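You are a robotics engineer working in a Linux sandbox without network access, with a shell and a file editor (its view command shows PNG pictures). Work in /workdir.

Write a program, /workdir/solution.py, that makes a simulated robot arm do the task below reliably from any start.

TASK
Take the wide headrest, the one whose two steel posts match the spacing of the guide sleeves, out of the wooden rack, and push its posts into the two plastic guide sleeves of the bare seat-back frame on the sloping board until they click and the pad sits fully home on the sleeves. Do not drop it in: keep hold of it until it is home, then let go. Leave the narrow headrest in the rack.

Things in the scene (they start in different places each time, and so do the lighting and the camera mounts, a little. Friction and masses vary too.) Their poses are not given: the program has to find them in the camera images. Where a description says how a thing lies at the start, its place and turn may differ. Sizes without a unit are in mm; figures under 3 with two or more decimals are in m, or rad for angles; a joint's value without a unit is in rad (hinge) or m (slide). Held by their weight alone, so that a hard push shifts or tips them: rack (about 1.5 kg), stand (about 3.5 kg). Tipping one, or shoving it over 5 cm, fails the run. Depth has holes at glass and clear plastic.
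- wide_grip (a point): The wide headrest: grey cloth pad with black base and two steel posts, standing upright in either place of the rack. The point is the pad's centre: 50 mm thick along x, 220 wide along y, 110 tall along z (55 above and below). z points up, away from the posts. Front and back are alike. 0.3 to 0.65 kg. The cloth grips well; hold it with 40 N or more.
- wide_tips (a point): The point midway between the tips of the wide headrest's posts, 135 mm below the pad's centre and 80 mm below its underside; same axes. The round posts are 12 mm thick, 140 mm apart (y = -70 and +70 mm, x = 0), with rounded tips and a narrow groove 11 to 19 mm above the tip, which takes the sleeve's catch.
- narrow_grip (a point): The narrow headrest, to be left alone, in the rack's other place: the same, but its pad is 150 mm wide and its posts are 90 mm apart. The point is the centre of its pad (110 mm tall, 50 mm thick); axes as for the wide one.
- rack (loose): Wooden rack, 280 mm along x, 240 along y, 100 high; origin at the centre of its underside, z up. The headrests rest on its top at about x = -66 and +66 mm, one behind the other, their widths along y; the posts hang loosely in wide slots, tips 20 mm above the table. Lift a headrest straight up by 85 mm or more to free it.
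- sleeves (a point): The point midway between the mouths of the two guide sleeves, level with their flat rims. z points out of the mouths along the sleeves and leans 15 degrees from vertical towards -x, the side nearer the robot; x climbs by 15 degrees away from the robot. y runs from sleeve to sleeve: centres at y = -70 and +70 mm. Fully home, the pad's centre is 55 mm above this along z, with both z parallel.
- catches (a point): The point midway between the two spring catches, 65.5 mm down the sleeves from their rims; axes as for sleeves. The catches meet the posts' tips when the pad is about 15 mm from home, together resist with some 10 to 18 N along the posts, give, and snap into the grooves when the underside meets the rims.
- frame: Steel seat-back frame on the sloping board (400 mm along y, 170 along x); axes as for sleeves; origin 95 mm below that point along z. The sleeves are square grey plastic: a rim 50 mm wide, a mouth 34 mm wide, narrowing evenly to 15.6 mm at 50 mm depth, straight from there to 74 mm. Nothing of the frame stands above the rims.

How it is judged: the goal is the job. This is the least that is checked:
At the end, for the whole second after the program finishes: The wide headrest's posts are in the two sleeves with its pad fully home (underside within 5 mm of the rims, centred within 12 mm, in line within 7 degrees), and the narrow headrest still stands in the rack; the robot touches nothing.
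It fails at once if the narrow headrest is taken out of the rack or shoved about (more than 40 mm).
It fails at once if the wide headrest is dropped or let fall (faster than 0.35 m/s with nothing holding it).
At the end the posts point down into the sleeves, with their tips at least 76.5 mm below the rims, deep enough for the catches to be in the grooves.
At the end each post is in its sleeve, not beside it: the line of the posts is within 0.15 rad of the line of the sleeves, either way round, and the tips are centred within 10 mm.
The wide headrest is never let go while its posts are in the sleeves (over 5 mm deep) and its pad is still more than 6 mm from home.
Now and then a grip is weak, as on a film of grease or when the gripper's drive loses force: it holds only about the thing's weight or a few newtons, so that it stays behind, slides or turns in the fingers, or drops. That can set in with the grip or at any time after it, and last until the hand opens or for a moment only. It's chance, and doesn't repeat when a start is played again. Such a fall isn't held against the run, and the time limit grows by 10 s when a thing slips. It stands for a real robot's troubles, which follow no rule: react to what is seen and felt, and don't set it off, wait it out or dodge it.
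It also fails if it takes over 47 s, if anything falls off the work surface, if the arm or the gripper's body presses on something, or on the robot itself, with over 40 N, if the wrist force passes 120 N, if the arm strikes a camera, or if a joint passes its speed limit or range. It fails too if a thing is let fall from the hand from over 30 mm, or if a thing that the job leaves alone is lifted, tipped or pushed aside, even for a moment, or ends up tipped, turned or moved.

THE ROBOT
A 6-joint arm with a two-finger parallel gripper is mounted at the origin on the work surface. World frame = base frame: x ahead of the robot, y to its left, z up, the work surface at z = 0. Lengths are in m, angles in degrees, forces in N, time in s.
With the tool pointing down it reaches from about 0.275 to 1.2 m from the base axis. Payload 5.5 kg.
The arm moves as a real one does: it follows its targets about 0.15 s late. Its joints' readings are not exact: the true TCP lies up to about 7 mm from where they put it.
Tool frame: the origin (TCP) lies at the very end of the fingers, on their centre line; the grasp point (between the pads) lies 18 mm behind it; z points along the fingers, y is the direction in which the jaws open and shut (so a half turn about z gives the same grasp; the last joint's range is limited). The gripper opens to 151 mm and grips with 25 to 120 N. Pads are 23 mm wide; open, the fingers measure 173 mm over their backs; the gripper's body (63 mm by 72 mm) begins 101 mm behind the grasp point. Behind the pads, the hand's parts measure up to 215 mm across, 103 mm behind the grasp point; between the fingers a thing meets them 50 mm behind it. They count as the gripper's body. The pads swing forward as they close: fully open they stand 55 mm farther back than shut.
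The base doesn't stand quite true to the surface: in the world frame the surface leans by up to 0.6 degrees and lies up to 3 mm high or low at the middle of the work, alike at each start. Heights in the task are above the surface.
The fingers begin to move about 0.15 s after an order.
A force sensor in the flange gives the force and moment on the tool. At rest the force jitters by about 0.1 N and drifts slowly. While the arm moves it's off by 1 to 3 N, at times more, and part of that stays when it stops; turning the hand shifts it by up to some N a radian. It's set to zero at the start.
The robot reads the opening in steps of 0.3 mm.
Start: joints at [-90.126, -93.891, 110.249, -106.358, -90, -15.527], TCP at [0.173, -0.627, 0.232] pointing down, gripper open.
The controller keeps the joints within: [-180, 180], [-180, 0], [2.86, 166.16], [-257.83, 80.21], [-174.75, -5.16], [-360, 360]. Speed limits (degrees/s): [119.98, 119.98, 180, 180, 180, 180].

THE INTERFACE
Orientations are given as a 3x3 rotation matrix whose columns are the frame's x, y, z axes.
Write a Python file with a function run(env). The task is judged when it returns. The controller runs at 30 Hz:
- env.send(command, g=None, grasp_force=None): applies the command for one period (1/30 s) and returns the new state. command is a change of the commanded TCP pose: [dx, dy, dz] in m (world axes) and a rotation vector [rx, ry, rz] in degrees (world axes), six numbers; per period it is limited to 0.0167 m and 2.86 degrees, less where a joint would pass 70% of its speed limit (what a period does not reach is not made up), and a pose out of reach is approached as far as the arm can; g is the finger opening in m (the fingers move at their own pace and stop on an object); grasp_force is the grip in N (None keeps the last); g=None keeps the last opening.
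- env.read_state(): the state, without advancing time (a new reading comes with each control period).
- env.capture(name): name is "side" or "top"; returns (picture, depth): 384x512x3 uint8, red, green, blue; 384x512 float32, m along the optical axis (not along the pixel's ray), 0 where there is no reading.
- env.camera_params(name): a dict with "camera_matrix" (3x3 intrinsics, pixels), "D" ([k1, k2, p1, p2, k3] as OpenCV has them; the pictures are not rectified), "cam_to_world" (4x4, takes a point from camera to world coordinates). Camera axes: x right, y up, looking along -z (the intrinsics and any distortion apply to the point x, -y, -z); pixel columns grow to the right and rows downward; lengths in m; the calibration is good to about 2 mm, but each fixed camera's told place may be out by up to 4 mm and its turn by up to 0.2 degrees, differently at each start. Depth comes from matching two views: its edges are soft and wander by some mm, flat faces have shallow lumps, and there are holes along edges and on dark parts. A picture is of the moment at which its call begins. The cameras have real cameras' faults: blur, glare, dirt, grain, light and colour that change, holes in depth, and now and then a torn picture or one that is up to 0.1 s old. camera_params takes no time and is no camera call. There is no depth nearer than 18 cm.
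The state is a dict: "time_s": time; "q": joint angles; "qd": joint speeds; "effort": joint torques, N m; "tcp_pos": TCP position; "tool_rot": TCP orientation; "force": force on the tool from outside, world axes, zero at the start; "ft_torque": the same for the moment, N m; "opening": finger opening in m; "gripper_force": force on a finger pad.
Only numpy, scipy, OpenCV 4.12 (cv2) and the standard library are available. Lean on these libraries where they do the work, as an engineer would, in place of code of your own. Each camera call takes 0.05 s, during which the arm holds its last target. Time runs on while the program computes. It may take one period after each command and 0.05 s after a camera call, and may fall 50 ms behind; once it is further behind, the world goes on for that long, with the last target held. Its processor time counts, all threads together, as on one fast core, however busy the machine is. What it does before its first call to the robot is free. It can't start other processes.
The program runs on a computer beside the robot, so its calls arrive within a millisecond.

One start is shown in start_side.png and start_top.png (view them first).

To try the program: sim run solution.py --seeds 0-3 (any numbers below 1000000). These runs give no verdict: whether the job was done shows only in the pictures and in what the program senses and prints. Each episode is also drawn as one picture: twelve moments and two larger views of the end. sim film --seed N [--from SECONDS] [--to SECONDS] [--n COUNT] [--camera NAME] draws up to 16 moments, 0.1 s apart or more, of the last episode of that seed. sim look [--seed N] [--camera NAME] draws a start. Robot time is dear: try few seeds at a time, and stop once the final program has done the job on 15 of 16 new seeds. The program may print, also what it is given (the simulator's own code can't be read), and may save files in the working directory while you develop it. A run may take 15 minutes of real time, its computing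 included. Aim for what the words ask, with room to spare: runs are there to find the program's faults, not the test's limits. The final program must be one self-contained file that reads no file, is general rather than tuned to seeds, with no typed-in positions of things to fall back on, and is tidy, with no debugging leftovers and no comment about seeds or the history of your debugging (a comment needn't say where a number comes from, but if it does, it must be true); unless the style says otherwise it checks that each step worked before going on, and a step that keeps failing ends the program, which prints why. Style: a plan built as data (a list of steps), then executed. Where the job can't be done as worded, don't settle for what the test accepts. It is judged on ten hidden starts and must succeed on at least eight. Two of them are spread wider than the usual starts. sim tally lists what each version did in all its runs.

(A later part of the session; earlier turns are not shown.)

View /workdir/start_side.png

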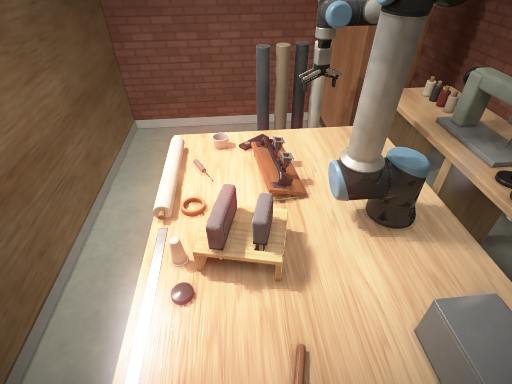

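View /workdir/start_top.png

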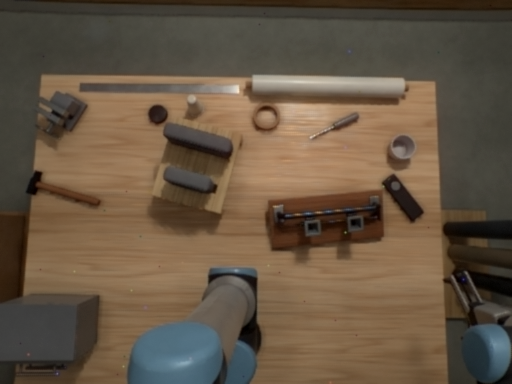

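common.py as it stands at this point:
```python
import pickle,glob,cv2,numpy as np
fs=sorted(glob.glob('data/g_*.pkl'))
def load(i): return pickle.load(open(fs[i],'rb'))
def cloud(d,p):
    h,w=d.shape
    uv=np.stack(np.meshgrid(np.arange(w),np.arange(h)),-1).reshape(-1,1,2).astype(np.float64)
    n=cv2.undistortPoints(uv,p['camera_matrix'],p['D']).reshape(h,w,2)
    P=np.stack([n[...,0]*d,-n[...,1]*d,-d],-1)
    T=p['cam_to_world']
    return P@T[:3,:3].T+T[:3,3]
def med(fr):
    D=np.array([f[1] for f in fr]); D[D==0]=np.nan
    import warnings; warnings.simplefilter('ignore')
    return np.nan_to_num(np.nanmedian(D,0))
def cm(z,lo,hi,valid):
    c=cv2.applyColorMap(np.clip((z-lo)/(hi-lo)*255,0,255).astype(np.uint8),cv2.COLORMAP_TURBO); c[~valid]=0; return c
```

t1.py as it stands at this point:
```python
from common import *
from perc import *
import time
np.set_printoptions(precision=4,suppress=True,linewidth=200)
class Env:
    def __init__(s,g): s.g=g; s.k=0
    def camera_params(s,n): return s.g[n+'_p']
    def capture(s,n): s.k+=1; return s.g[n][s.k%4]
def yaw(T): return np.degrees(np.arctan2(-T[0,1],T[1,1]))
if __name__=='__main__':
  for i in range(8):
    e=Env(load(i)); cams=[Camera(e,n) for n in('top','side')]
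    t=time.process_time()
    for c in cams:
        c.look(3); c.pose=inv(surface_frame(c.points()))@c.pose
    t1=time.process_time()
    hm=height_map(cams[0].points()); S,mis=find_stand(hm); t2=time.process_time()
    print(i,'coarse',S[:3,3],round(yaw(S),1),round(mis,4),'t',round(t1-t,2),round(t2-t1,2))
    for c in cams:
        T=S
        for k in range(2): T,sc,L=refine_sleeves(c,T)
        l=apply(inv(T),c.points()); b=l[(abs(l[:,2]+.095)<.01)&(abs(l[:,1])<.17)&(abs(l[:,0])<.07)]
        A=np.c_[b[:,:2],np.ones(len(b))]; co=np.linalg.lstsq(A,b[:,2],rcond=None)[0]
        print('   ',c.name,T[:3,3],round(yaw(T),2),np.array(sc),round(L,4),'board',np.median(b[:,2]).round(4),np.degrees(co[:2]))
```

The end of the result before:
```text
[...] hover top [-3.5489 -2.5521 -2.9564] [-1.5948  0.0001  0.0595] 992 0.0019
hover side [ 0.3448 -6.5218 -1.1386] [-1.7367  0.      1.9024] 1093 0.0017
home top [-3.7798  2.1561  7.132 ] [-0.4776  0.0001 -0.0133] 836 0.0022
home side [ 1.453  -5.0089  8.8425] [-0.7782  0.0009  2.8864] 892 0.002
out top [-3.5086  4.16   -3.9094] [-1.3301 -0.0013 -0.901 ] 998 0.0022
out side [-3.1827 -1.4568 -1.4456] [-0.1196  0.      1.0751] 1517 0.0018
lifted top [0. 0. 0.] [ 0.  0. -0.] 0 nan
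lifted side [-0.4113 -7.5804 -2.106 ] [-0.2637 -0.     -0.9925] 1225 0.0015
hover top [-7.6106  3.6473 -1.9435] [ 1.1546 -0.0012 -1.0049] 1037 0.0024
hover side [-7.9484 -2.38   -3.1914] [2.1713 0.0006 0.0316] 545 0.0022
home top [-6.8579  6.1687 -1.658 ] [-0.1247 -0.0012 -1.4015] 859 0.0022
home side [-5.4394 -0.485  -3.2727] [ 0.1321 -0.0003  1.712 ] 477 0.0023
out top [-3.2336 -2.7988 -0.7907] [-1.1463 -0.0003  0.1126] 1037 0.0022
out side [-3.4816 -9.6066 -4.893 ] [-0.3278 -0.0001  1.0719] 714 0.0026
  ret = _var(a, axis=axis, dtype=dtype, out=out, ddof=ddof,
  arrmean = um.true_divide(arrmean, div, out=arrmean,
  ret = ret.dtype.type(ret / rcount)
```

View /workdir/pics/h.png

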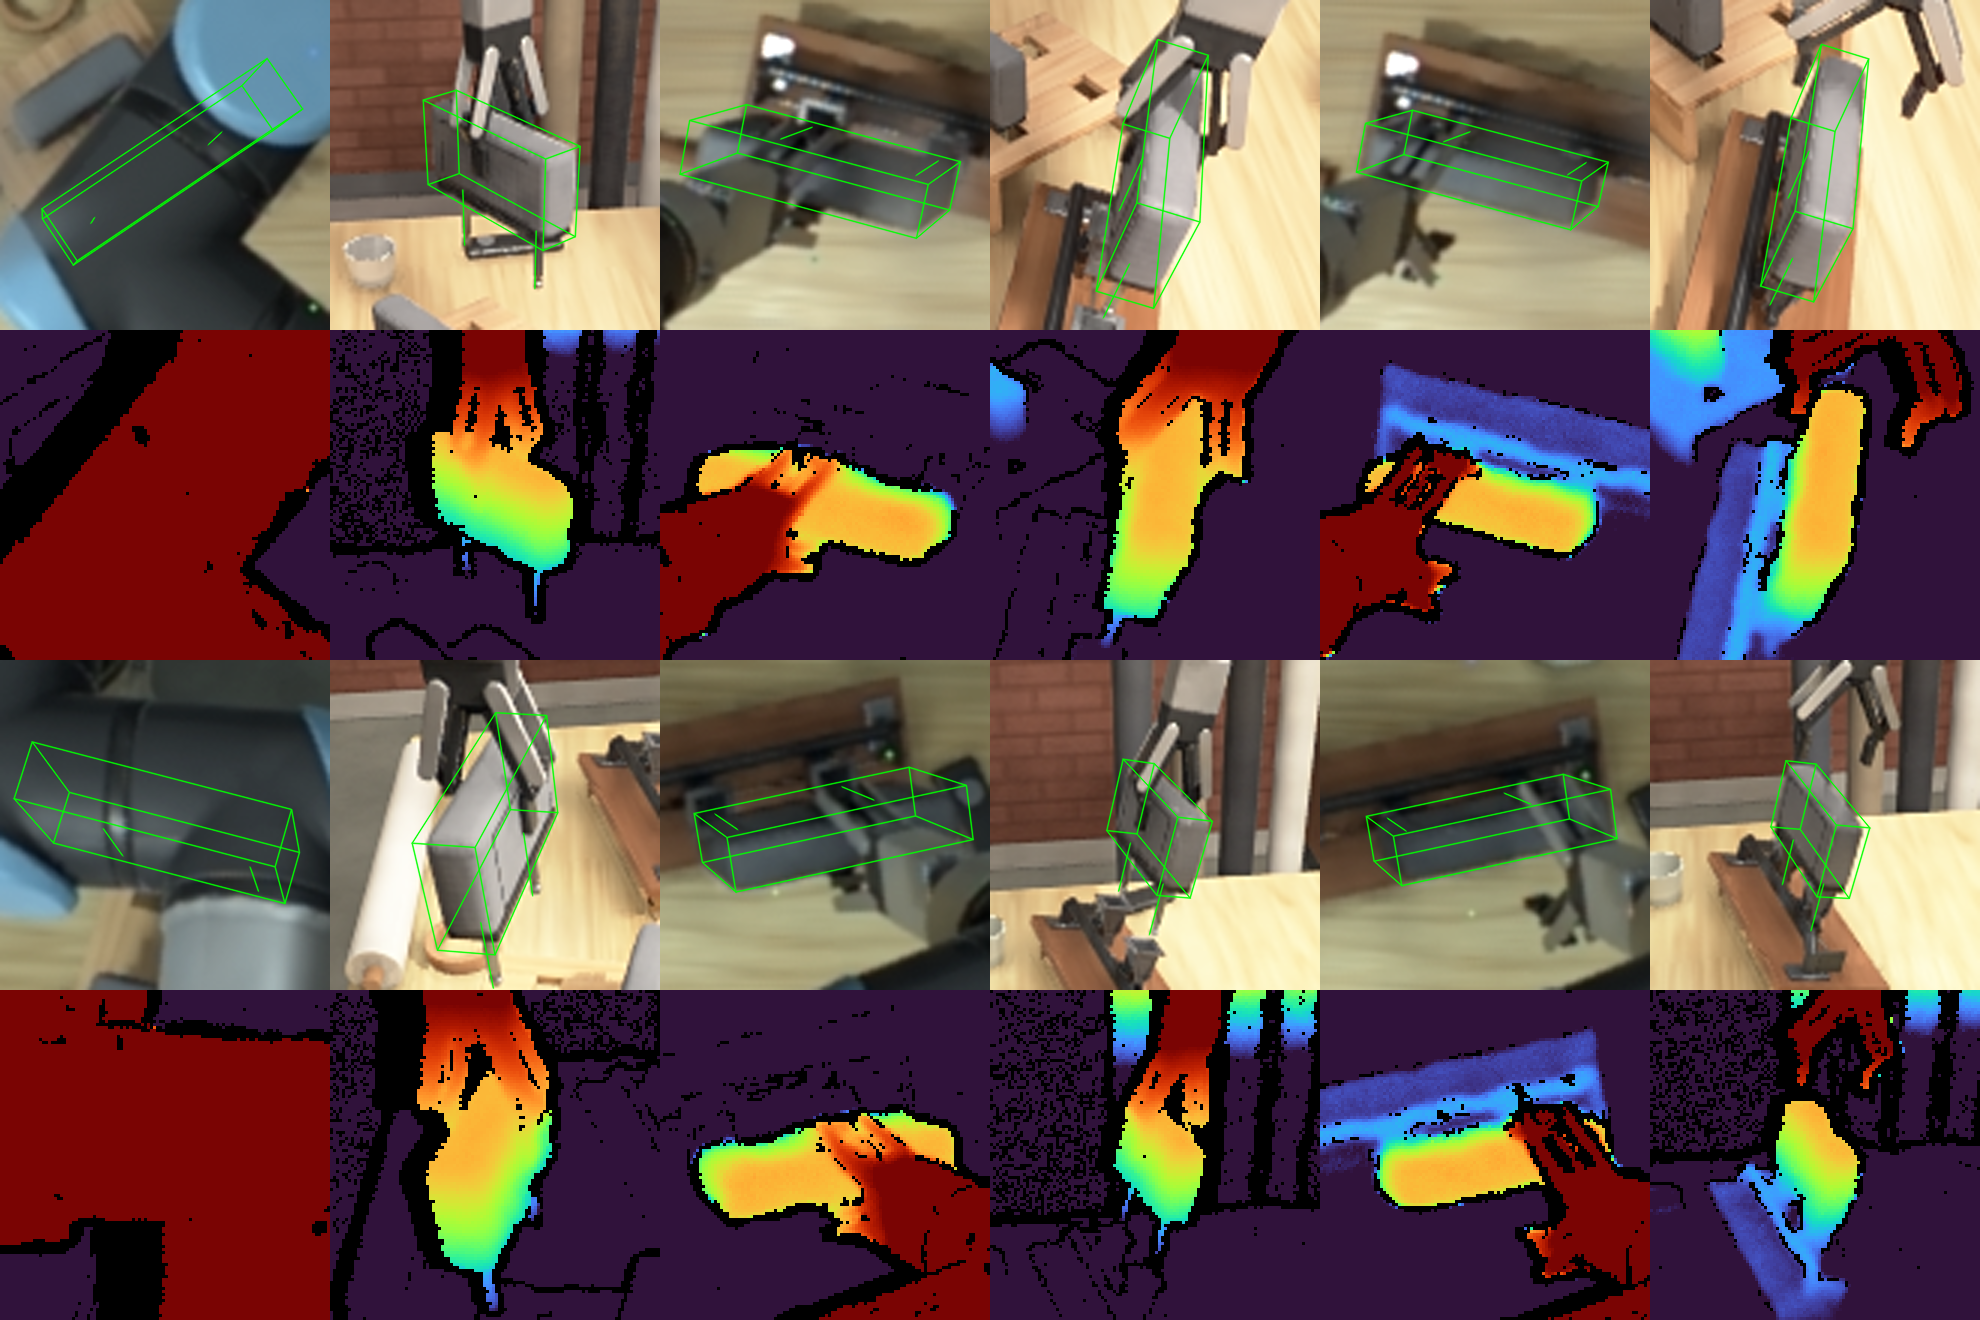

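```bash
cd /workdir; cat > solution.py <<'E'
"""Take the wide headrest out of the rack and push it home in the seat frame's sleeves.

Poses are 4x4 matrices in the bench frame: the world frame levelled to the work surface.
A headrest's pose is that of its pad's centre. Units are m, rad, N and s.
"""
from collections import Counter, namedtuple
from itertools import product

import cv2
import numpy as np
from numpy.linalg import inv, norm
from scipy.optimize import least_squares
from scipy.spatial.transform import Rotation

# The things.
PAD = np.array([0.050, 0.220, 0.110])
PAD_ROUNDING = 0.014
TIPS_BELOW_CENTRE = 0.135
POST_LENGTH = 0.080
POST_Y = 0.070
RACK_HEIGHT = 0.100
SLOPE = np.radians(15)
RIM_HEIGHT = 0.139

# The robot.
PERIOD = 1 / 30
LAG = 0.25
GRIP_FORCE = 100.0
PUSH_FORCE = 32.0
BUMP_FORCE = 25.0
SENSOR_TO_TIPS = 0.48
OPEN = 0.095
GRASP_DEPTH = 0.056  # of the TCP below the pad's top
CARRY_HEIGHT = 0.245  # of the posts' tips: clears the narrow headrest

# The height map.
AREA = np.array([[0.15, -0.70], [0.95, 0.70]])
CELL = 0.004


class StepFailed(Exception):
    """A step's check did not pass."""


def require(condition, reason):
    if not condition:
        raise StepFailed(reason)


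# ---------------------------------------------------------------- geometry

def pose(rot, pos):
    matrix = np.eye(4)
    matrix[:3, :3], matrix[:3, 3] = rot, pos
    return matrix


def shift(x=0.0, y=0.0, z=0.0):
    return pose(np.eye(3), [x, y, z])


def turn(x=0.0, y=0.0, z=0.0):
    return pose(Rotation.from_rotvec([x, y, z]).as_matrix(), np.zeros(3))


def rotvec(matrix):
    return Rotation.from_matrix(matrix[:3, :3]).as_rotvec()


def apply(matrix, points):
    return points @ matrix[:3, :3].T + matrix[:3, 3]


def deadband(value, width):
    return value - np.clip(value, -width, width)


def pad_distance(local):
    """Signed distance from points in the pad's frame to its surface, a rounded box."""
    q = abs(local) - PAD / 2 + PAD_ROUNDING
    return norm(np.maximum(q, 0), axis=1) + np.minimum(q.max(axis=1), 0) - PAD_ROUNDING


# The TCP in the pad's frame: fingers down over the top, jaws across the thickness.
TOP_GRASP = pose([[0, -1, 0], [-1, 0, 0], [0, 0, -1]], [0, 0, PAD[2] / 2 - GRASP_DEPTH])


# ---------------------------------------------------------------- seeing

class Camera:
    """A fixed camera and its latest view, the median of a few frames."""

    def __init__(self, env, name):
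        self.env, self.name = env, name
        params = env.camera_params(name)
        self.matrix, self.distortion = np.array(params["camera_matrix"]), np.array(params["D"])
        self.told_pose = np.array(params["cam_to_world"]) @ np.diag([1, -1, -1, 1])
        self.pose = self.told_pose
        pixels = np.mgrid[:384, :512][::-1].reshape(2, -1).T.astype(np.float32)
        rays = cv2.undistortPoints(pixels[:, None], self.matrix, self.distortion)[:, 0]
        self.rays = np.c_[rays, np.ones(len(rays))]
        self.pictures = self.depth = None

    def look(self, frames=3):
        self.pictures, depths = zip(*(self.env.capture(self.name) for _ in range(frames)))
        self.depth = np.sort(depths, axis=0)[frames // 2].ravel()

    def points(self):
        """The depth readings that lie over the work area."""
        p = apply(self.pose, self.rays * self.depth[:, None])
        inside = ((p[:, :2] > AREA[0]) & (p[:, :2] < AREA[1])).all(axis=1)
        return p[inside & (self.depth > 0) & (p[:, 2] > -0.03)]

    def level(self):
        """Refer the camera to the work surface as it sees it; return that surface's world pose."""
        self.pose = self.told_pose
        p = self.points()
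        p = p[p[:, 2] < 0.03][::5]
        require(len(p) > 500, f"the {self.name} camera does not see the work surface")
        terms = np.c_[p[:, :2], np.ones(len(p))]
        keep = np.ones(len(p), bool)
        for tolerance in (0.02, 0.01, 0.005, 0.005):
            plane = np.linalg.lstsq(terms[keep], p[keep, 2], rcond=None)[0]
            keep = abs(terms @ plane - p[:, 2]) < tolerance
        surface = shift(z=plane[2]) @ turn(plane[1], -plane[0])
        self.pose = inv(surface) @ self.told_pose
        return surface

    def sample(self, points):
        """The picture's blue channel, where grey stands out from wood, at a grid of points."""
        local = apply(inv(self.pose), points.reshape(-1, 3))
        pixels = cv2.projectPoints(local, np.zeros(3), np.zeros(3), self.matrix, self.distortion)[0]
        pixels = pixels.reshape(*points.shape[:2], 2).astype(np.float32)
        views = [cv2.remap(p[..., 2].astype(np.float32), pixels, None, cv2.INTER_CUBIC)
                 for p in self.pictures]
        return np.median(views, axis=0)


def cells_of(points):
    return tuple(np.round((points[:, :2] - AREA[0]) / CELL).astype(int).T)


def xy_of(cells):
    return np.asarray(cells) * CELL + AREA[0]


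def height_map(points):
    """The highest reading in each cell, the arm's upper parts left out."""
    points = points[points[:, 2] < 0.33]
    grid = np.full(np.round((AREA[1] - AREA[0]) / CELL).astype(int) + 1, -1, np.float32)
    np.maximum.at(grid, cells_of(points), points[:, 2])
    return np.maximum(np.where(grid < -0.5, cv2.dilate(grid, np.ones((3, 3))), grid), 0)


def blobs(mask):
    """The xy positions of the cells of each connected patch in a map."""
    mask = cv2.morphologyEx(mask.astype(np.uint8), cv2.MORPH_OPEN, np.ones((3, 3)))
    count, labels = cv2.connectedComponents(mask)
    return [xy_of(np.argwhere(labels == label)) for label in range(1, count)]


def find_racked_pads(heights):
    """Rough poses of the narrow and the wide pad, from the outlines of their tops."""
    top = RACK_HEIGHT + PAD[2]
    found = {}
    for xy in blobs(abs(heights - top) < 0.025):
        spread, axes = np.linalg.eigh(np.cov(xy.T))
        thickness, width = np.sqrt(12 * abs(spread))
        if 0.03 < thickness < 0.08 and 0.12 < width < 0.26:
            across = axes[:, 0] * np.copysign(1, axes[0, 0])
            found["wide" if width > 0.185 else "narrow"] = (
                shift(*xy.mean(axis=0), top - PAD[2] / 2) @ turn(z=np.arctan2(across[1], across[0])))
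    require(len(found) == 2, "the two headrests are not seen in the rack")
    return found["narrow"], found["wide"]


def find_stand(heights):
    """Rough pose of the sleeves, by matching a relief of board, cross tube and sleeves."""
    half = 28
    coarse = np.minimum(heights[::2, ::2], 0.2)
    u, v = np.mgrid[-half:half + 1, -half:half + 1] * 2 * CELL
    matches = []
    for yaw in np.radians(np.arange(-90, 91, 3)):
        x, y = u * np.cos(yaw) + v * np.sin(yaw), v * np.cos(yaw) - u * np.sin(yaw)
        relief = ((abs(x - 0.028) < 0.082) & (abs(y) < 0.2)) * (0.042 + x * np.tan(SLOPE))
        relief[(abs(x - 0.044) < 0.012) & (abs(y) < 0.175)] = 0.105
        relief[(abs(x - 0.005) < 0.025) & (abs(abs(y) - POST_Y) < 0.025)] = 0.12
        mask = (abs(x - 0.028) < 0.10) & (abs(y) < 0.21)
        cost = cv2.matchTemplate(coarse, relief.astype(np.float32), cv2.TM_SQDIFF,
                                 mask=mask.astype(np.float32))
        lowest, _, (col, row), _ = cv2.minMaxLoc(cost)
        matches.append((lowest / mask.sum(), yaw, 2 * (row + half), 2 * (col + half)))
    mean_square, yaw, *cell = min(matches)
    require(mean_square < 0.035 ** 2, "the seat frame is not seen")
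    return shift(*xy_of(cell), RIM_HEIGHT) @ turn(z=yaw) @ turn(y=-SLOPE)


def refine_sleeves(camera, guess):
    """Pose of the sleeves from their light square rims, in the picture laid flat on the rim plane."""
    def band_pass(image):
        return image - cv2.GaussianBlur(image, (0, 0), 6)

    size, reach, zoom = 30, 16, 5  # the flattened picture has one pixel a mm
    ring = abs(np.mgrid[-size:size + 1, -size:size + 1]).max(axis=0)
    rim = band_pass(cv2.GaussianBlur(((ring >= 17) & (ring <= 25)).astype(np.float32), (0, 0), 2.5))
    x, y = np.mgrid[-size - reach:size + reach + 1, -size - reach:size + reach + 1] / 1000
    centres = []
    for side in (-POST_Y, POST_Y):
        view = camera.sample(apply(guess, np.stack([x, y + side, 0 * x], axis=-1)))
        score = cv2.matchTemplate(band_pass(view), rim, cv2.TM_CCOEFF_NORMED)
        score = cv2.resize(score, None, fx=zoom, fy=zoom, interpolation=cv2.INTER_CUBIC)
        _, best, _, (col, row) = cv2.minMaxLoc(score)
        require(best > 0.4, "a sleeve's rim is not seen")
        offset = ((np.array([row, col]) + 0.5) / zoom - 0.5 - reach) / 1000
        centres.append(apply(guess, np.r_[offset + [0, side], 0]))
    line = centres[1] - centres[0]
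    require(abs(norm(line) - 2 * POST_Y) < 0.006, "the rims seen are not the posts' distance apart")
    middle = np.mean(centres, axis=0)
    return shift(*middle[:2], RIM_HEIGHT) @ turn(z=np.arctan2(-line[0], line[1])) @ turn(y=-SLOPE)


def fit_pad(points, guesses, free):
    """Fit the wide pad to points, starting from the best of the guesses.

    free lists the motions allowed: 0-2 along the pad's axes, 3-5 about them.
    """
    def motion(values):
        full = np.zeros(6)
        full[list(free)] = values
        return shift(*full[:3]) @ turn(*full[3:])

    def support(guess):
        return np.exp(-(pad_distance(apply(inv(guess), few)) / 0.008) ** 2).sum()

    points = points[norm(points - guesses[0][:3, 3], axis=1) < 0.2]
    few = points[::len(points) // 400 + 1]
    pad = max(guesses, key=support)
    for reach in (0.02, 0.008):
        local = apply(inv(pad), points)
        local = local[abs(pad_distance(local)) < reach]
        require(len(local) > 150, "the wide headrest is not seen where it should be")
        fit = least_squares(lambda values: pad_distance(apply(inv(motion(values)), local)),
                            np.zeros(len(free)), loss="cauchy", f_scale=0.003, max_nfev=12)
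        pad = pad @ motion(fit.x)
    return pad


# ---------------------------------------------------------------- moving

class Arm:
    """The arm, commanded and read in the bench frame."""

    def __init__(self, env, bench):
        self.env, self.bench = env, bench
        self.state = env.read_state()
        self.target = self.tcp

    @property
    def tcp(self):
        return inv(self.bench) @ pose(self.state["tool_rot"], self.state["tcp_pos"])

    @property
    def wrench(self):
        """Force and moment, as two rows."""
        return np.array([self.state["force"], self.state["ft_torque"]]) @ self.bench[:3, :3]

    def step(self, target, opening=None):
        old, new = self.bench @ self.target, self.bench @ target
        command = np.r_[new[:3, 3] - old[:3, 3], np.degrees(rotvec(new @ inv(old)))]
        self.state = self.env.send(command, g=opening, grasp_force=GRIP_FORCE)
        self.target = target

    def hold(self, seconds):
        """Keep still; return the mean wrench of the last few periods."""
        readings = []
        for _ in range(round(seconds / PERIOD)):
            self.step(self.target)
            readings.append(self.wrench)
        return np.mean(readings[-4:], axis=0)

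    def set_fingers(self, opening):
        """Move the fingers and wait until they stop; return the opening reached."""
        self.step(self.target, opening)
        self.hold(LAG)
        for _ in range(20):
            before = self.state["opening"]
            self.hold(0.1)
            if abs(self.state["opening"] - before) < 0.0005:
                break
        return self.state["opening"]

    def move(self, goal, speed, swing=False, limit=BUMP_FORCE, watch=None):
        """Move smoothly, straight or on an arc round the base; back off and fail on a bump."""
        start = self.target
        rotation = rotvec(goal @ inv(start))
        a, b = start[:3, 3], goal[:3, 3]
        length = norm(b - a)
        if swing:
            a, b = (np.array([norm(p[:2]), np.arctan2(p[1], p[0]), p[2]]) for p in (a, b))
            length = norm((b - a) * [1, max(a[0], b[0], 0.45), 1])
        duration = max(np.pi / 2 * length / speed, np.pi / 2 * norm(rotation), 2 * np.sqrt(length))
        count = int(duration / PERIOD) + 2
        force = self.wrench[0]
        trail = [start]
        for share in (1 - np.cos(np.linspace(0, np.pi, count)[1:])) / 2:
            p = a + (b - a) * share
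            if swing:
                p = [p[0] * np.cos(p[1]), p[0] * np.sin(p[1]), p[2]]
            self.step(pose((turn(*rotation * share) @ start)[:3, :3], p))
            trail.append(self.target)
            if norm(self.wrench[0] - force) > limit:
                for earlier in trail[-2:-10:-1]:
                    self.step(earlier)
                raise StepFailed("the arm bumped into something")
            if watch:
                watch()

    def rise(self, height):
        """Go straight up, if need be, until the TCP is at this height."""
        self.move(shift(z=max(height - self.target[2, 3], 0)) @ self.target, 0.3, limit=np.inf)


# ---------------------------------------------------------------- the steps

class Job:
    """What is known of the scene, and the steps. Each step checks its own result."""

    def __init__(self, env):
        self.env = env
        self.top, self.side = Camera(env, "top"), Camera(env, "side")
        self.arm = None
        self.parking = None  # a TCP pose that leaves the cameras' views free
        self.background = None  # height map of the scene without the wide headrest
        self.sleeves = None
        self.rack_place = None  # where the wide pad stood at the start
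        self.pad = None  # where the wide pad was last seen
        self.grasp = None  # the TCP in the pad's frame

    # What is seen and felt.

    def look(self):
        """Look with both cameras; return the points that are neither background nor hand."""
        for camera in (self.top, self.side):
            camera.look()
        points = np.vstack([self.top.points(), self.side.points()])
        points = points[points[:, 2] > self.background[cells_of(points)] + 0.012]
        x, y, z = apply(inv(self.arm.tcp), points).T
        hand = (abs(x) < np.where(z < -0.075, 0.06, 0.026)) & (abs(y) < 0.12) & (z < 0.006)
        return points[~hand]

    def holding(self):
        return abs(self.arm.state["opening"] - PAD[0]) < 0.012

    def require_held(self):
        require(self.holding(), "the headrest is not between the fingers")

    def see_in_hand(self):
        """Measure how the pad sits in the fingers; return how far it slid and turned."""
        self.require_held()
        tcp = self.arm.tcp
        slides = product((0, 0.01, -0.01, -0.02, -0.03, -0.04), (0, -0.02, 0.02),
                         np.radians([0, -8, 8, -16, 16, -24, 24, -32, 32]))
        guesses = [tcp @ inv(TOP_GRASP) @ turn(x=roll) @ shift(0, y, z) for z, y, roll in slides]
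        self.pad = fit_pad(self.look(), guesses, free=(0, 1, 2, 3))
        self.grasp = inv(self.pad) @ tcp
        change = TOP_GRASP @ inv(self.grasp)
        return -change[2, 3], norm(rotvec(change))

    def tips(self):
        """The posts' tips in the sleeves' frame, as last seen."""
        return (inv(self.sleeves) @ self.pad @ shift(z=-TIPS_BELOW_CENTRE))[:3, 3]

    def in_sleeves(self):
        return norm(self.tips()[:2]) < 0.02 and self.tips()[2] < 0

    def require_home(self):
        seat = inv(self.sleeves) @ self.pad @ shift(z=-PAD[2] / 2)
        require(seat[2, 3] < 0.005 and norm(seat[:2, 3]) < 0.015 and seat[2, 2] > np.cos(0.12),
                f"the pad is not home: its underside is at {np.round(seat[:3, 3] * 1000)} mm")

    def with_tips_at(self, x=0.0, y=0.0, z=0.0, yaw=0.0):
        """The TCP pose that lines the posts up with the sleeves, their tips at this place."""
        return self.sleeves @ shift(x, y, z + TIPS_BELOW_CENTRE) @ turn(z=yaw) @ self.grasp

    # The job itself.

    def survey(self):
        """Find the work surface, the sleeves and the headrests."""
        self.top.look(5)
        self.side.look()
        bench, other = self.top.level(), self.side.level()
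        bench[2, 3] = (bench[2, 3] + other[2, 3]) / 2
        heights = height_map(self.top.points())
        self.sleeves = refine_sleeves(self.top, refine_sleeves(self.top, find_stand(heights)))
        _, wide = find_racked_pads(heights)

        # The pad, seen by both cameras, ties the side camera to the top one.
        views = [camera.points() for camera in (self.top, self.side)]
        self.pad, from_side = (fit_pad(p[p[:, 2] > RACK_HEIGHT + 0.015], [wide], free=(0, 1, 5))
                               for p in views)
        offset = self.pad[:3, 3] - from_side[:3, 3]
        require(norm(offset) < 0.02, "the cameras disagree about the wide headrest")
        self.side.pose = shift(*offset) @ self.side.pose
        self.rack_place = self.pad

        xy = xy_of(np.indices(heights.shape).reshape(2, -1).T)
        local = apply(inv(self.pad), np.c_[xy, np.full(len(xy), self.pad[2, 3])])
        heights[(pad_distance(local) < 0.02).reshape(heights.shape)] = RACK_HEIGHT
        self.background = cv2.dilate(heights, np.ones((5, 5)))
        self.arm = Arm(self.env, bench)
        self.parking = shift(z=0.07) @ self.arm.target

    def reach(self):
        """Bring the open fingers down on both sides of the pad."""
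        arm = self.arm
        goal = self.pad @ TOP_GRASP
        above = goal @ shift(z=-0.10)
        arm.step(arm.target, OPEN)
        arm.rise(above[2, 3] + 0.02)
        arm.move(above, 0.45, swing=True)
        arm.move(goal @ shift(z=-0.015), 0.12, limit=12)
        arm.move(goal, 0.04, limit=12)
        arm.hold(0.1)
        require(norm((arm.tcp - goal)[:3, 3]) < 0.005, "the arm did not reach the headrest")

    def grip(self):
        self.arm.set_fingers(0.0)
        self.grasp = TOP_GRASP
        self.require_held()

    def lift(self):
        """Draw the headrest straight up, and see that it came along without slipping."""
        if self.in_sleeves():
            return
        rise = CARRY_HEIGHT + TIPS_BELOW_CENTRE - self.pad[2, 3]
        self.arm.move(shift(z=rise) @ self.arm.target, 0.25, limit=40, watch=self.require_held)
        self.arm.hold(LAG)
        slid, turned = self.see_in_hand()
        print(f"lift {slid*1000:.1f} {np.degrees(turned):.1f}")  # DEV
        require(slid < 0.015 and turned < 0.12,
                f"the headrest slid {slid * 1000:.0f} mm and turned {np.degrees(turned):.0f} degrees")

    def carry(self):
        """Bring the headrest over the sleeves and measure how it sits in the hand there."""
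        if self.in_sleeves():
            return
        height = (CARRY_HEIGHT - RIM_HEIGHT) / np.cos(SLOPE)
        self.arm.move(self.with_tips_at(z=height), 0.35, watch=self.require_held)
        self.arm.move(self.with_tips_at(z=0.05), 0.2, watch=self.require_held)
        self.arm.hold(LAG)
        slid, turned = self.see_in_hand()
        print(f"hover {slid*1000:.1f} {np.degrees(turned):.1f}", self.tips() * 1000)  # DEV

    def insert(self):
        """Push along the sleeves until the pad stops, yielding to side loads and twist."""
        arm = self.arm
        if not self.in_sleeves():
            arm.move(self.with_tips_at(z=0.012), 0.08, limit=10, watch=self.require_held)
        tare = arm.hold(LAG + 0.1)
        start = arm.target
        first = (inv(self.sleeves) @ start @ inv(self.grasp) @ shift(z=-TIPS_BELOW_CENTRE))[:3, 3]
        pivot = self.sleeves @ shift(*first)
        travel, yaw = np.zeros(3), 0.0
        creeping, pressed = False, 0
        for _ in range(round(14 / PERIOD)):
            force, moment = (arm.wrench - tare) @ self.sleeves[:3, :3]
            depth = -(first + travel)[2]
            self.require_held()
            require(depth > 0.015 or force[2] < 6, "the posts missed the mouths")
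            require(depth < POST_LENGTH + 0.06, "the pad met no stop")
            creeping = creeping or depth > POST_LENGTH - 0.02 or force[2] > 8
            pressed = pressed + 1 if force[2] > PUSH_FORCE - 4 else 0
            if pressed * PERIOD > 0.3:
                break

            # The moment, with its long lever, tells side loads more finely than the force does.
            side_load = np.array([-moment[1], moment[0]]) / SENSOR_TO_TIPS
            give = 0.0006 if creeping else 0.0015
            travel[:2] += np.clip(give * deadband(side_load, 0.4), -0.012, 0.012) * PERIOD
            yaw += np.clip(give * deadband(moment[2], 0.06) / POST_Y ** 2, -0.06, 0.06) * PERIOD
            travel[2] -= (0.0003 * (PUSH_FORCE - force[2]) if creeping else 0.022) * PERIOD
            arm.step(pivot @ shift(*travel) @ turn(z=yaw) @ inv(pivot) @ start)
            if _ % 8 == 0: print(f"  {depth*1000:.1f}", (travel[:2]*1000).round(1), f"{np.degrees(yaw):.2f}", force.round(1), side_load.round(1), moment[2].round(2)) if VERBOSE else 0  # DEV
        else:
            raise StepFailed("the push did not come to a stop")
        print(f"stop {depth*1000:.1f}", (travel[:2]*1000).round(1), f"{np.degrees(yaw):.2f}", force.round(1))  # DEV
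        arm.step(arm.target @ shift(z=-0.001))
        self.see_in_hand()
        print("home", self.tips() * 1000)  # DEV
        self.require_home()

    def release(self):
        """Open, draw the hand clear, and see that the pad stayed home."""
        self.let_go()
        self.arm.hold(LAG)
        self.pad = fit_pad(self.look(), [self.pad], free=(0, 1, 2, 3))
        print("end", self.tips() * 1000)  # DEV
        self.require_home()

    # Recovery.

    def let_go(self):
        require(self.arm.set_fingers(OPEN) > OPEN - 0.01, "the fingers did not open")
        self.arm.move(self.arm.target @ shift(z=-0.10), 0.2)

    def put_back(self):
        """If the headrest is still held, stand it in the rack again."""
        arm = self.arm
        if not self.holding():
            return
        if self.in_sleeves():
            arm.move(self.with_tips_at(z=0.03), 0.06, limit=60)
        goal = self.rack_place @ self.grasp
        arm.move(shift(z=0.1) @ goal, 0.2)
        tare = arm.hold(LAG)
        while arm.target[2, 3] > goal[2, 3] - 0.005 and (arm.wrench - tare)[0, 2] < 8:
            arm.step(shift(z=-0.04 * PERIOD) @ arm.target)

    def withdraw(self):
        """Empty-handed, clear the cameras' views."""
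        self.let_go()
        self.arm.rise(self.parking[2, 3])
        self.arm.move(self.parking, 0.48, swing=True)
        self.arm.hold(LAG)

    def find_again(self):
        """Find the wide headrest wherever it has come to rest."""
        points = self.look()
        guesses = [self.rack_place, self.sleeves @ shift(z=PAD[2] / 2 + 0.01)]
        for guess in guesses:
            try:
                self.pad = fit_pad(points, [guess], free=(0, 1, 2, 5))
                return
            except StepFailed:
                pass
        raise StepFailed("the headrest is lost")


# ---------------------------------------------------------------- the plan

# When a step fails, its recovery steps run, and the plan goes on from the step named in resume.
Step = namedtuple("Step", "action recovery resume tries")

START_OVER = [Job.withdraw, Job.find_again]
PLAN = [
    Step(Job.survey, [], Job.survey, 4),
    Step(Job.reach, START_OVER, Job.reach, 3),
    Step(Job.grip, START_OVER, Job.reach, 3),
    Step(Job.lift, [Job.put_back] + START_OVER, Job.reach, 3),
    Step(Job.carry, [Job.put_back] + START_OVER, Job.reach, 3),
    Step(Job.insert, [Job.put_back] + START_OVER, Job.reach, 3),
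    Step(Job.release, START_OVER, Job.reach, 2),
]


def run(env):
    job = Job(env)
    failures = Counter()
    index = 0
    while index < len(PLAN):
        step = PLAN[index]
        try:
            step.action(job)
            index += 1
        except StepFailed as failure:
            name = step.action.__name__
            failures[name] += 1
            print(f"{name} failed at {env.read_state()['time_s']:.1f} s: {failure}")
            if failures[name] >= step.tries:
                print(f"Giving up: {name} failed {step.tries} times.")
                return
            try:
                for action in step.recovery:
                    action(job)
            except StepFailed as reason:
                print(f"Giving up: cannot recover, {reason}.")
                return
            index = [s.action for s in PLAN].index(step.resume)
    print("The wide headrest is home.")
E
cat > mk.sh <<'E'
(cat solution.py; echo "VERBOSE=${1:-0}; np.set_printoptions(precision=1,suppress=True)"; cat rec.py) > dev.py
E
cat > t4.py <<'E'
from common import *
import solution as S, time
from t1 import Env,yaw
for i in range(len(fs)):
    e=Env(load(i)); e.read_state=lambda:e.g['s']; j=S.Job(e); t=time.process_time(); j.survey()
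    print(i,j.sleeves[:3,3],round(yaw(j.sleeves),2),(np.linalg.inv(j.sleeves)@S.find_stand(S.height_map(j.top.points())))[:2,3],j.pad[:3,3],round(yaw(j.pad),1),round(time.process_time()-t,2))
E
python3 t4.py && sh mk.sh 1 && sim run dev.py --seeds 0-3
```

```text
0 [0.4836 0.2484 0.139 ] -13.89 [0.0014 0.0041] [ 0.4964 -0.1562  0.155 ] 35.1 1.39
1 [ 0.5352 -0.3136  0.139 ] 2.28 [ 0.0062 -0.0106] [0.4684 0.1745 0.155 ] -2.2 1.37
2 [0.6005 0.1708 0.139 ] -12.08 [0.0049 0.0023] [ 0.5989 -0.3194  0.155 ] -6.2 1.24
3 [0.5829 0.2191 0.139 ] -11.84 [0.0065 0.0024] [ 0.5834 -0.2297  0.155 ] -6.3 1.22
4 [ 0.4855 -0.3491  0.139 ] 12.79 [-0.001  -0.0068] [0.6981 0.144  0.155 ] -14.0 1.24
5 [ 0.3952 -0.1953  0.139 ] -6.16 [ 0.0028 -0.0004] [0.4509 0.347  0.155 ] -12.0 1.27
6 [0.6053 0.1265 0.139 ] -3.55 [0.0081 0.0061] [ 0.6022 -0.2666  0.155 ] 6.3 1.17
7 [ 0.4134 -0.2706  0.139 ] -7.81 [ 0.0013 -0.0052] [0.4424 0.1291 0.155 ] 12.1 1.18
seed 0: ran (22.76 s, 0.59 s of it while the program computed)
  peaks (forces smoothed over 0.04 s; joint_speed as a share of its limit): {'wrist_N': 32.16, 'joint_speed': 0.5}
  printed:
    lift 4.5 0.6
    hover 3.1 1.4 [ 0.8 -7.8 51.5]
      -12.0 [0. 0.] 0.00 [ 0.1 -0.1  0.1] [-0.  0.] -0.01
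      -6.1 [0. 0.] 0.00 [-0.7  0.1  0.5] [-0. -0.] 0.0
      -0.3 [0. 0.] 0.00 [0.2 0.3 0.7] [ 0. -0.] 0.0
      5.6 [0. 0.] 0.00 [-0.3 -0.3  0.2] [-0. -0.] 0.02
      11.5 [0. 0.] 0.00 [-0.3  0.3  0.5] [-0.  0.] 0.0
      17.3 [0. 0.] 0.00 [-1.1  0.4  0.7] [-0.1  0. ] 0.0
      23.2 [0. 0.] 0.00 [-0.8 -0.2  0.3] [0. 0.] 0.01
      29.1 [0. 0.] 0.00 [-0.7  0.1  1.3] [-0. -0.] -0.0
      34.9 [0. 0.] 0.00 [-0.7 -0.1  0.3] [-0.1 -0. ] 0.01
      40.8 [0. 0.] 0.00 [-0.4 -0.   0.9] [ 0. -0.] -0.0
      46.7 [0. 0.] 0.00 [-0.3 -0.1  0.3] [0. 0.] 0.01
      52.5 [0. 0.] 0.00 [-0.7  0.4  0.7] [-0. -0.] -0.01
      58.4 [0. 0.] 0.00 [-0.7  0.   0.2] [-0. -0.] 0.0
      62.2 [0. 0.] 0.00 [-0.3 -0.4  0.4] [ 0. -0.] 0.01
      64.7 [0. 0.] 0.00 [-0.7  0.2  0.2] [-0.  0.] 0.0
      67.3 [0. 0.] 0.00 [-0.5  0.4  0. ] [-0.  0.] 0.01
      69.7 [-0.  -0.1] 0.00 [-2.4 -1.9  7.2] [-1.8 -1.5] 0.05
      71.5 [-0.4 -0.1] 0.02 [-2.3 -0.5  9.1] [-2.  -0.6] 0.05
      73.5 [-0.5 -0.2] 0.02 [-0.8 -0.6  5.7] [-1.  -0.5] -0.05
      75.7 [-0.6 -0.2] -0.07 [-0.  -0.4  3.3] [ 0.2 -0.3] -0.15
      78.1 [-0.6 -0.2] -0.23 [-0.7 -0.7  2.6] [-0.1 -0.4] -0.13
      80.5 [-0.6 -0.2] -0.25 [-1.1  0.   1.2] [ 0.2 -0.2] 0.04
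      83.1 [-0.4 -0.2] -0.22 [ 1.2  0.5 -1. ] [ 1.7 -0.1] 0.06
      84.4 [-1.2 -0.7] -0.21 [-11.6  -7.   35. ] [-9.7 -5.4] 0.08
      84.6 [-1.9 -0.9] -0.21 [-0.   1.5 21.9] [-0.4  1.2] 0.02
      85.0 [-2.2 -0.9] -0.21 [-4.1 -2.  33.5] [-4.3 -1.4] 0.04
    stop 85.0 [-2.5 -1. ] -0.21 [-0.1 -0.1 28.6]
    home [ -2.4  -1.8 -82.4]
    end [ -2.3  -0.8 -82.1]
    The wide headrest is home.
    /workdir/data/r_205802763.pkl
seed 1: ran (24.7 s, 0.6 s of it while the program computed)
  peaks (forces smoothed over 0.04 s; joint_speed as a share of its limit): {'wrist_N': 31.26, 'joint_speed': 0.39}
  printed:
    lift 1.6 0.3
    hover 2.2 0.8 [-4.5  7.8 49.4]
      -12.0 [0. 0.] 0.00 [-0.  -0.1  0.2] [0. 0.] 0.01
      -6.1 [0. 0.] 0.00 [-0.6  0.4 -0.9] [-0.  0.] 0.0
      -0.3 [0. 0.] 0.00 [-0.  -0.3 -0.1] [0. 0.] 0.02
      5.6 [0. 0.] 0.00 [ 0.  -0.4 -0. ] [-0.  0.] 0.0
      11.5 [0. 0.] 0.00 [-0.  -0.1 -1.2] [0.  0.1] 0.02
      17.3 [0. 0.] 0.00 [-0.3 -0.  -0.4] [ 0. -0.] 0.01
      23.2 [0. 0.] 0.00 [-0.2 -0.2 -0.6] [0. 0.] 0.01
      29.1 [0. 0.] 0.00 [-0.6 -1.  -0.5] [ 0. -0.] 0.0
      34.9 [0. 0.] 0.00 [ 0.3  0.  -0.2] [0. 0.] -0.01
      40.8 [0. 0.] 0.00 [-0.2 -0.  -0.2] [0. 0.] 0.0
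      46.7 [0. 0.] 0.00 [ 0.   0.1 -0.7] [0. 0.] 0.0
      52.5 [ 0. -0.] 0.00 [-0.2 -0.3  0.3] [ 0.  -0.8] -0.01
      58.4 [-0.1 -0.5] 0.02 [-1.1 -3.   0.7] [-1.2 -2.2] 0.09
      62.2 [-0.3 -0.9] 0.16 [-1.5 -2.  -0. ] [-1. -2.] 0.04
      64.7 [-0.3 -1.2] 0.16 [-0.4 -1.5  0.3] [-0.3 -1.5] 0.02
      67.2 [-0.3 -1.3] 0.16 [-0.5 -2.8  4.8] [-0.7 -1.8] 0.06
      69.3 [-0.4 -1.8] 0.19 [-1.5 -4.3  8.1] [-1.  -3.3] 0.09
      71.2 [-0.5 -1.9] 0.37 [-0.2 -1.6  7.6] [-0.1 -0.8] 0.14
      73.2 [-0.5 -2. ] 0.43 [ 0.9 -1.9  4.2] [ 0.8 -1.3] 0.01
      75.6 [-0.4 -2.2] 0.43 [ 1.  -2.6  1.4] [ 1.1 -1.5] -0.04
      78.0 [-0.3 -2.3] 0.43 [ 0.3 -2.2  2. ] [ 0.6 -1.2] -0.06
      80.5 [-0.2 -2.5] 0.43 [ 0.8 -2.2 -3.2] [ 1.1 -1.5] -0.04
      83.2 [-0.2 -2.6] 0.42 [-3.2  6.3 18.7] [-2.4  4.4] -0.09
      83.4 [-0.9 -1.4] 0.37 [-4.   6.6 29.1] [-3.7  5. ] -0.02
      84.0 [-1.1 -1.3] 0.37 [-0.6  0.3 27.3] [-1.3  0.7] 0.0
      84.1 [-1.3 -1. ] 0.37 [-0.6  1.5 30.9] [-1.2  1.8] -0.03
    stop 84.1 [-1.3 -1. ] 0.37 [ 0.3  0.4 30. ]
    home [ -0.   -1.8 -82.2]
    end [ -0.6  -4.3 -81. ]
    The wide headrest is home.
    /workdir/data/r_205828183.pkl
seed 2: ran (22.57 s, 0.64 s of it while the program computed)
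  peaks (forces smoothed over 0.04 s; joint_speed as a share of its limit): {'wrist_N': 29.42, 'joint_speed': 0.33}
  printed:
    lift 3.3 0.1
    hover 1.3 1.1 [-1.8 -3.7 52.1]
      -12.0 [0. 0.] 0.00 [-0.2 -0.3 -0.2] [-0.  0.] -0.0
      -6.1 [0. 0.] 0.00 [ 0.   0.  -0.5] [ 0. -0.] -0.0
      -0.3 [0. 0.] 0.00 [-0.3  0.2 -0.5] [ 0. -0.] -0.01
      5.6 [0. 0.] 0.00 [-0.4  0.5  0.1] [-0.  0.] -0.01
      11.5 [0. 0.] 0.00 [ 0.2 -0.1 -0.2] [ 0. -0.] 0.01
      17.3 [0. 0.] 0.00 [-0.1  0.1 -0.6] [ 0. -0.] -0.01
      23.2 [0. 0.] 0.00 [ 0.2  0.5 -0.4] [0. 0.] -0.02
      29.1 [0. 0.] 0.00 [-0.4  0.2 -0.4] [ 0. -0.] 0.0
      34.9 [0. 0.] 0.00 [ 0.1  0.4 -0.1] [ 0. -0.] -0.01
      40.8 [0. 0.] 0.00 [-0.2  0.2  0.1] [-0. -0.] -0.0
      46.7 [0. 0.] 0.00 [-0.2  0.6 -0.7] [0. 0.] -0.0
      52.5 [0. 0.] 0.00 [-0.6 -0.2 -0. ] [ 0. -0.] -0.01
      58.4 [0. 0.] 0.00 [-0.6  0.3 -0.1] [-0. -0.] -0.01
      62.2 [0. 0.] 0.00 [-1.   0.9  0.6] [-0.3  0. ] -0.01
      64.7 [0. 0.] 0.00 [-0.8  0.4 -0.3] [-0.3 -0. ] 0.01
      67.3 [0. 0.] 0.00 [-1.1 -0.3  1.1] [-0.3 -0.3] 0.03
      69.4 [-0.2 -0.2] 0.19 [-2.5 -1.7  9.4] [-2.5 -1.7] 0.25
      71.3 [-0.4 -0.3] 0.36 [-1.  -0.6  7.6] [-0.9 -0.7] -0.08
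      73.4 [-0.4 -0.4] 0.25 [ 0.1 -1.   3.1] [ 0.8 -0.6] -0.08
      75.8 [-0.2 -0.4] 0.25 [ 0.6 -0.3  1.1] [ 1.5 -0.6] -0.0
      78.3 [-0.1 -0.4] 0.25 [-0.1 -0.1  2. ] [ 0.9 -0.6] 0.02
      80.9 [ 0.1 -0.5] 0.25 [ 1.7 -0.9 -4.7] [ 2.5 -0.8] -0.04
      83.1 [-0.3 -0.6] 0.20 [-10.1  -2.9  26.9] [-8.3 -3. ] 0.02
      83.3 [-1.4 -1. ] 0.25 [-4.  -0.5 26.6] [-4.7 -1.2] 0.08
      83.8 [-1.8 -1. ] 0.25 [-1.3  1.1 29. ] [-3.  -0.3] 0.03
      83.9 [-2.3 -1. ] 0.25 [-0.4  1.4 30.5] [-2.4 -0.5] 0.03
    stop 83.9 [-2.3 -1. ] 0.25 [-0.2  1.5 30.5]
    home [  0.5  -0.6 -81.6]
    end [ -0.6   0.5 -81.9]
    The wide headrest is home.
    /workdir/data/r_205779625.pkl
seed 3: ran (26.35 s, 0.62 s of it while the program computed)
  peaks (forces smoothed over 0.04 s; joint_speed as a share of its limit): {'wrist_N': 29.01, 'joint_speed': 0.41}
  printed:
    lift 2.9 0.9
    hover 0.7 1.1 [-3.4 10.5 52.4]
      -12.0 [0. 0.] 0.00 [-0.1  0.2 -0.1] [0. 0.] 0.0
      -6.1 [0. 0.] 0.00 [ 0.  -0.1 -0.4] [-0. -0.] 0.01
      -0.3 [0. 0.] 0.00 [-0.   0.6 -0.1] [-0.  0.] 0.0
      5.6 [0. 0.] 0.00 [ 0.2 -0.1 -0. ] [-0.  0.] 0.01
      11.5 [0. 0.] 0.00 [-0.4 -0.8  0.2] [-0. -0.] 0.01
      17.3 [0. 0.] 0.00 [-0.2  0.  -0.1] [-0. -0.] 0.01
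      23.2 [0. 0.] 0.00 [ 0.4 -0.6 -0.7] [-0. -0.] 0.01
      29.1 [0. 0.] 0.00 [ 0.6 -0.4 -0. ] [ 0. -0.] 0.02
      34.9 [0. 0.] 0.00 [-0.3 -0.2 -0.5] [ 0. -0.] 0.01
      40.8 [0. 0.] 0.00 [ 0.3 -0.7  0.3] [-0. -0.] -0.0
      46.7 [0. 0.] 0.00 [-0.3  0.3  0.8] [-0.  0.] -0.0
      52.5 [0. 0.] 0.00 [0.3 0.7 0.3] [-0. -0.] 0.02
      58.4 [0. 0.] 0.00 [ 0.7  0.6 -0.5] [-0.  0.] 0.01
      62.2 [0. 0.] 0.00 [-0.1  0.2  0.4] [-0.  0.] -0.0
      64.8 [0. 0.] 0.00 [0.7 0.2 0.1] [0. 0.] 0.02
      67.3 [0. 0.] 0.00 [0.8 0.3 0.2] [0. 0.] 0.01
      69.8 [-0.  0.] 0.00 [0.4 0.6 6.2] [-0.8  1. ] -0.03
      71.7 [-0.2  0. ] -0.00 [-0.5 -0.8  7.8] [-1.7  0. ] 0.04
      73.7 [-0.3  0. ] 0.04 [-0.   0.3  5.7] [-0.7  0.3] 0.08
      75.9 [-0.3  0. ] 0.14 [ 0.3 -0.2  2.3] [-0.2  0. ] 0.08
      78.4 [-0.3  0. ] 0.14 [ 0.2 -0.3  2.1] [-0.3  0.1] 0.01
      80.7 [-0.3  0. ] 0.14 [ 0.5 -0.3  1.3] [0.  0.1] 0.0
      82.9 [-0.5  0.1] 0.15 [-2.9  1.6 13.2] [-3.1  1. ] 0.04
      84.4 [-0.9  0.1] 0.15 [-2.8  0.3 13. ] [-2.2  0.1] 0.05
      85.9 [-1.1  0.1] 0.15 [-2.3  0.5 13.4] [-1.4  0. ] 0.05
      87.4 [-1.2  0.1] 0.15 [-1.1  0.2 13.1] [-0.8 -0. ] 0.05
      88.9 [-1.2  0.1] 0.16 [-0.7 -0.2 12.6] [-0.6 -0.1] 0.07
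      90.4 [-1.3  0.1] 0.16 [-0.8 -0.4 12.8] [-0.5 -0.1] 0.04
      91.9 [-1.3  0.1] 0.16 [-0.5 -0.3 13.2] [-0.4 -0.1] 0.04
      93.5 [-1.3  0.1] 0.16 [-0.3 -0.1 13.1] [-0.5 -0. ] 0.05
      93.8 [-1.9  0.8] 0.16 [-5.1  5.4 31.3] [-4.3  4.1] -0.01
      94.2 [-2.2  0.9] 0.16 [-1.7 -0.  26.8] [-1.2  0.1] 0.02
      94.3 [-2.4  1. ] 0.16 [-2.7  2.  31.9] [-1.8  1.5] -0.02
    stop 94.3 [-2.4  1. ] 0.16 [-1.6  0.9 30.5]
    home [ -2.5  -5.2 -79.8]
    end [ -4.4   1.6 -82.5]
    The wide headrest is home.
    /workdir/data/r_205976525.pkl
seed 0 drawn, picture: /workdir/pics/film_14_0.png
seed 1 drawn, picture: /workdir/pics/film_14_1.png
seed 2 drawn, picture: /workdir/pics/film_14_2.png
seed 3 drawn, picture: /workdir/pics/film_14_3.png
4 run
```

View /workdir/pics/film_14_3.png

```bash
cd /workdir; sed -i 's/^RIM_HEIGHT = 0.139/RIM_HEIGHT = 0.138/' solution.py; sh mk.sh 0; sim run dev.py --seeds 4-11 | grep -v drawn
```

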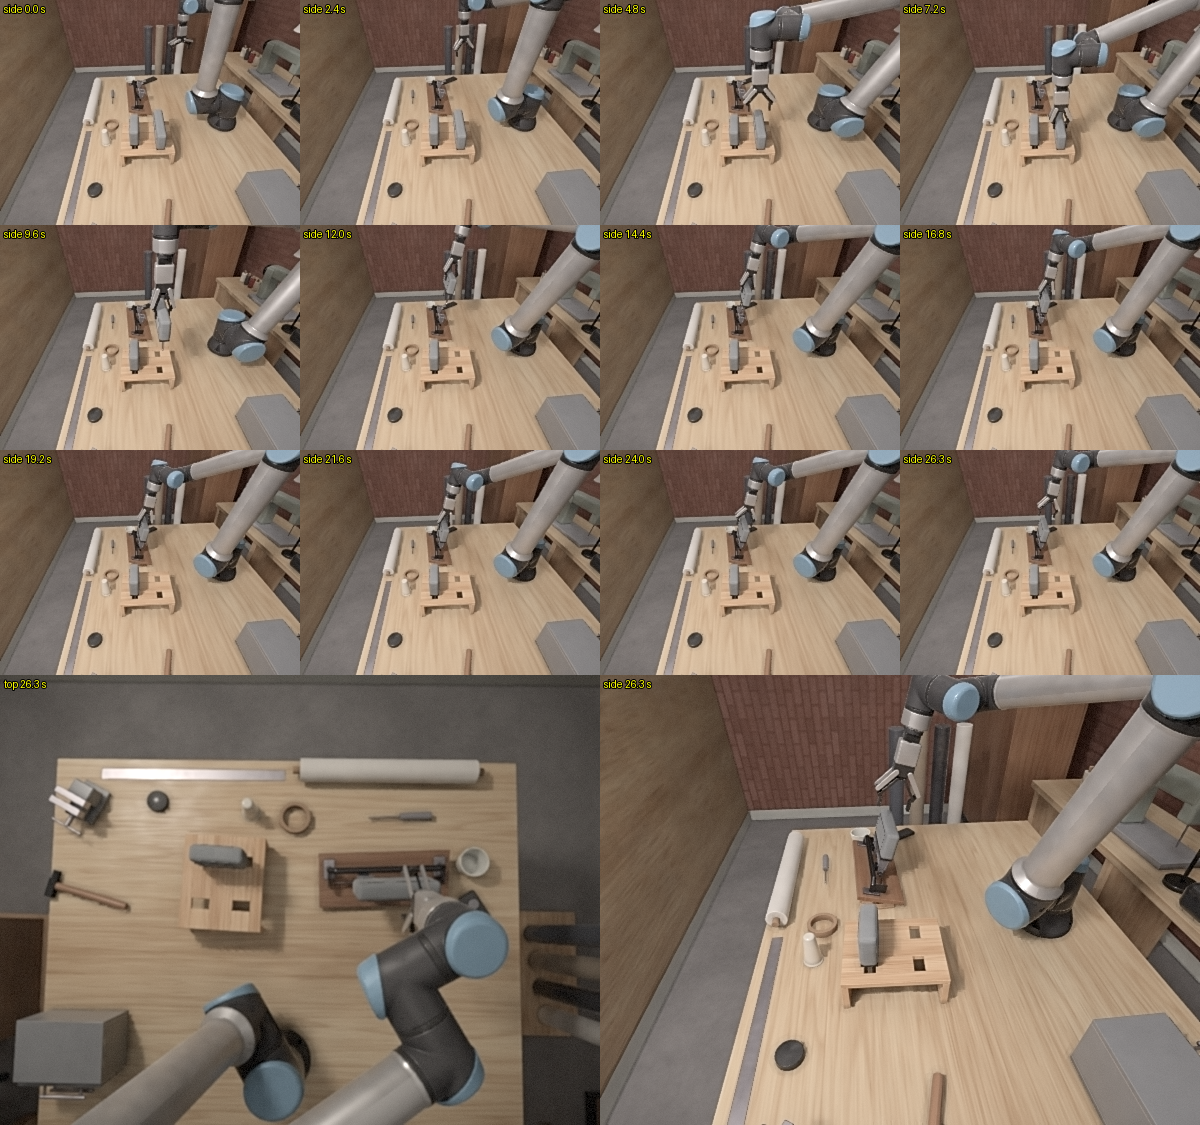

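```text
seed 4: ran (22.57 s, 0.54 s of it while the program computed)
  peaks (forces smoothed over 0.04 s; joint_speed as a share of its limit): {'wrist_N': 29.55, 'joint_speed': 0.31}
  printed:
    lift 2.8 0.4
    hover 1.4 0.2 [ 0.6 -2.1 51.4]
    stop 84.2 [-2.6  1.3] 0.01 [-0.5 -2.3 30.4]
    home [ -1.2   1.7 -81.3]
    end [ -2.2   1.2 -81.4]
    The wide headrest is home.
    /workdir/data/r_206920795.pkl
seed 5: ran (25.25 s, 0.62 s of it while the program computed)
  peaks (forces smoothed over 0.04 s; joint_speed as a share of its limit): {'wrist_N': 28.71, 'joint_speed': 0.66}
  printed:
    lift 0.1 0.6
    hover 1.5 0.4 [-4.9  7.2 48.9]
    stop 84.4 [-0.8  0.6] -0.94 [-2.2  1.4 30.2]
    home [ -1.2   1.  -82.1]
    end [ -2.5   1.3 -81.8]
    The wide headrest is home.
    /workdir/data/r_206943262.pkl
seed 6: ran (22.13 s, 0.6 s of it while the program computed)
  peaks (forces smoothed over 0.04 s; joint_speed as a share of its limit): {'wrist_N': 26.84, 'joint_speed': 0.32}
  printed:
    lift 2.0 0.8
    hover 3.0 1.5 [-2.1 -5.2 49. ]
    stop 84.2 [-1.  -3.5] -0.36 [-1.6  2.7 30.1]
    home [  1.2  -5.6 -81.6]
    end [  0.4  -6.1 -82. ]
    The wide headrest is home.
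    /workdir/data/r_206897833.pkl
seed 7: ran (23.72 s, 0.59 s of it while the program computed)
  peaks (forces smoothed over 0.04 s; joint_speed as a share of its limit): {'wrist_N': 37.35, 'joint_speed': 0.55}
  printed:
    lift 0.6 1.2
    hover 1.6 0.5 [-2.2 -2.  49.1]
    stop 83.5 [-2.1  0.5] 0.21 [ 0.1 -0.  28.6]
    home [ -1.2  -2.6 -80.6]
    end [ -1.3  -1.3 -80.9]
    The wide headrest is home.
    /workdir/data/r_206926703.pkl
seed 8: ran (24.62 s, 0.49 s of it while the program computed)
  peaks (forces smoothed over 0.04 s; joint_speed as a share of its limit): {'wrist_N': 31.9, 'joint_speed': 0.4}
  printed:
    lift 5.5 3.9
    hover 3.9 0.5 [ -1.6 -10.7  52. ]
    stop 95.2 [-3.1 -0.2] -0.03 [-3.1  1.2 32.1]
    home [ -0.7  -3.3 -79.6]
    end [ -2.2  -4.1 -79.9]
    The wide headrest is home.
    /workdir/data/r_207509375.pkl
seed 9: ran (23.88 s, 0.58 s of it while the program computed)
  peaks (forces smoothed over 0.04 s; joint_speed as a share of its limit): {'wrist_N': 28.03, 'joint_speed': 0.53}
  printed:
    lift 2.3 0.3
    hover 3.2 0.1 [ 0.1  5.1 49.3]
    stop 84.9 [-0.8  2.4] 0.22 [-1.3  1.9 29.8]
    home [ -0.9   0.9 -81.1]
    end [ -1.7   2.7 -81.4]
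    The wide headrest is home.
    /workdir/data/r_207370750.pkl
seed 10: ran (22.95 s, 0.58 s of it while the program computed)
  peaks (forces smoothed over 0.04 s; joint_speed as a share of its limit): {'wrist_N': 26.53, 'joint_speed': 0.38}
  printed:
    lift 10.1 1.4
    hover 6.2 1.0 [ -0.4 -10.8  54. ]
    stop 83.7 [-1.6 -1.8] -0.12 [-3.7  1.4 30.5]
    home [ -0.6  -2.  -81. ]
    end [ -3.9  -2.  -81.3]
    The wide headrest is home.
    /workdir/data/r_207379469.pkl
seed 11: ran (22.69 s, 0.56 s of it while the program computed)
  peaks (forces smoothed over 0.04 s; joint_speed as a share of its limit): {'wrist_N': 29.43, 'joint_speed': 0.38}
  printed:
    lift 0.9 1.6
    hover 1.6 0.1 [-0.9  3.  49.4]
    stop 83.8 [-1.5  2.4] -0.09 [-0.6 -2.6 29.7]
    home [ -0.1   4.2 -80.9]
    end [ -0.5   2.6 -80.9]
    The wide headrest is home.
    /workdir/data/r_207383301.pkl
8 run
```

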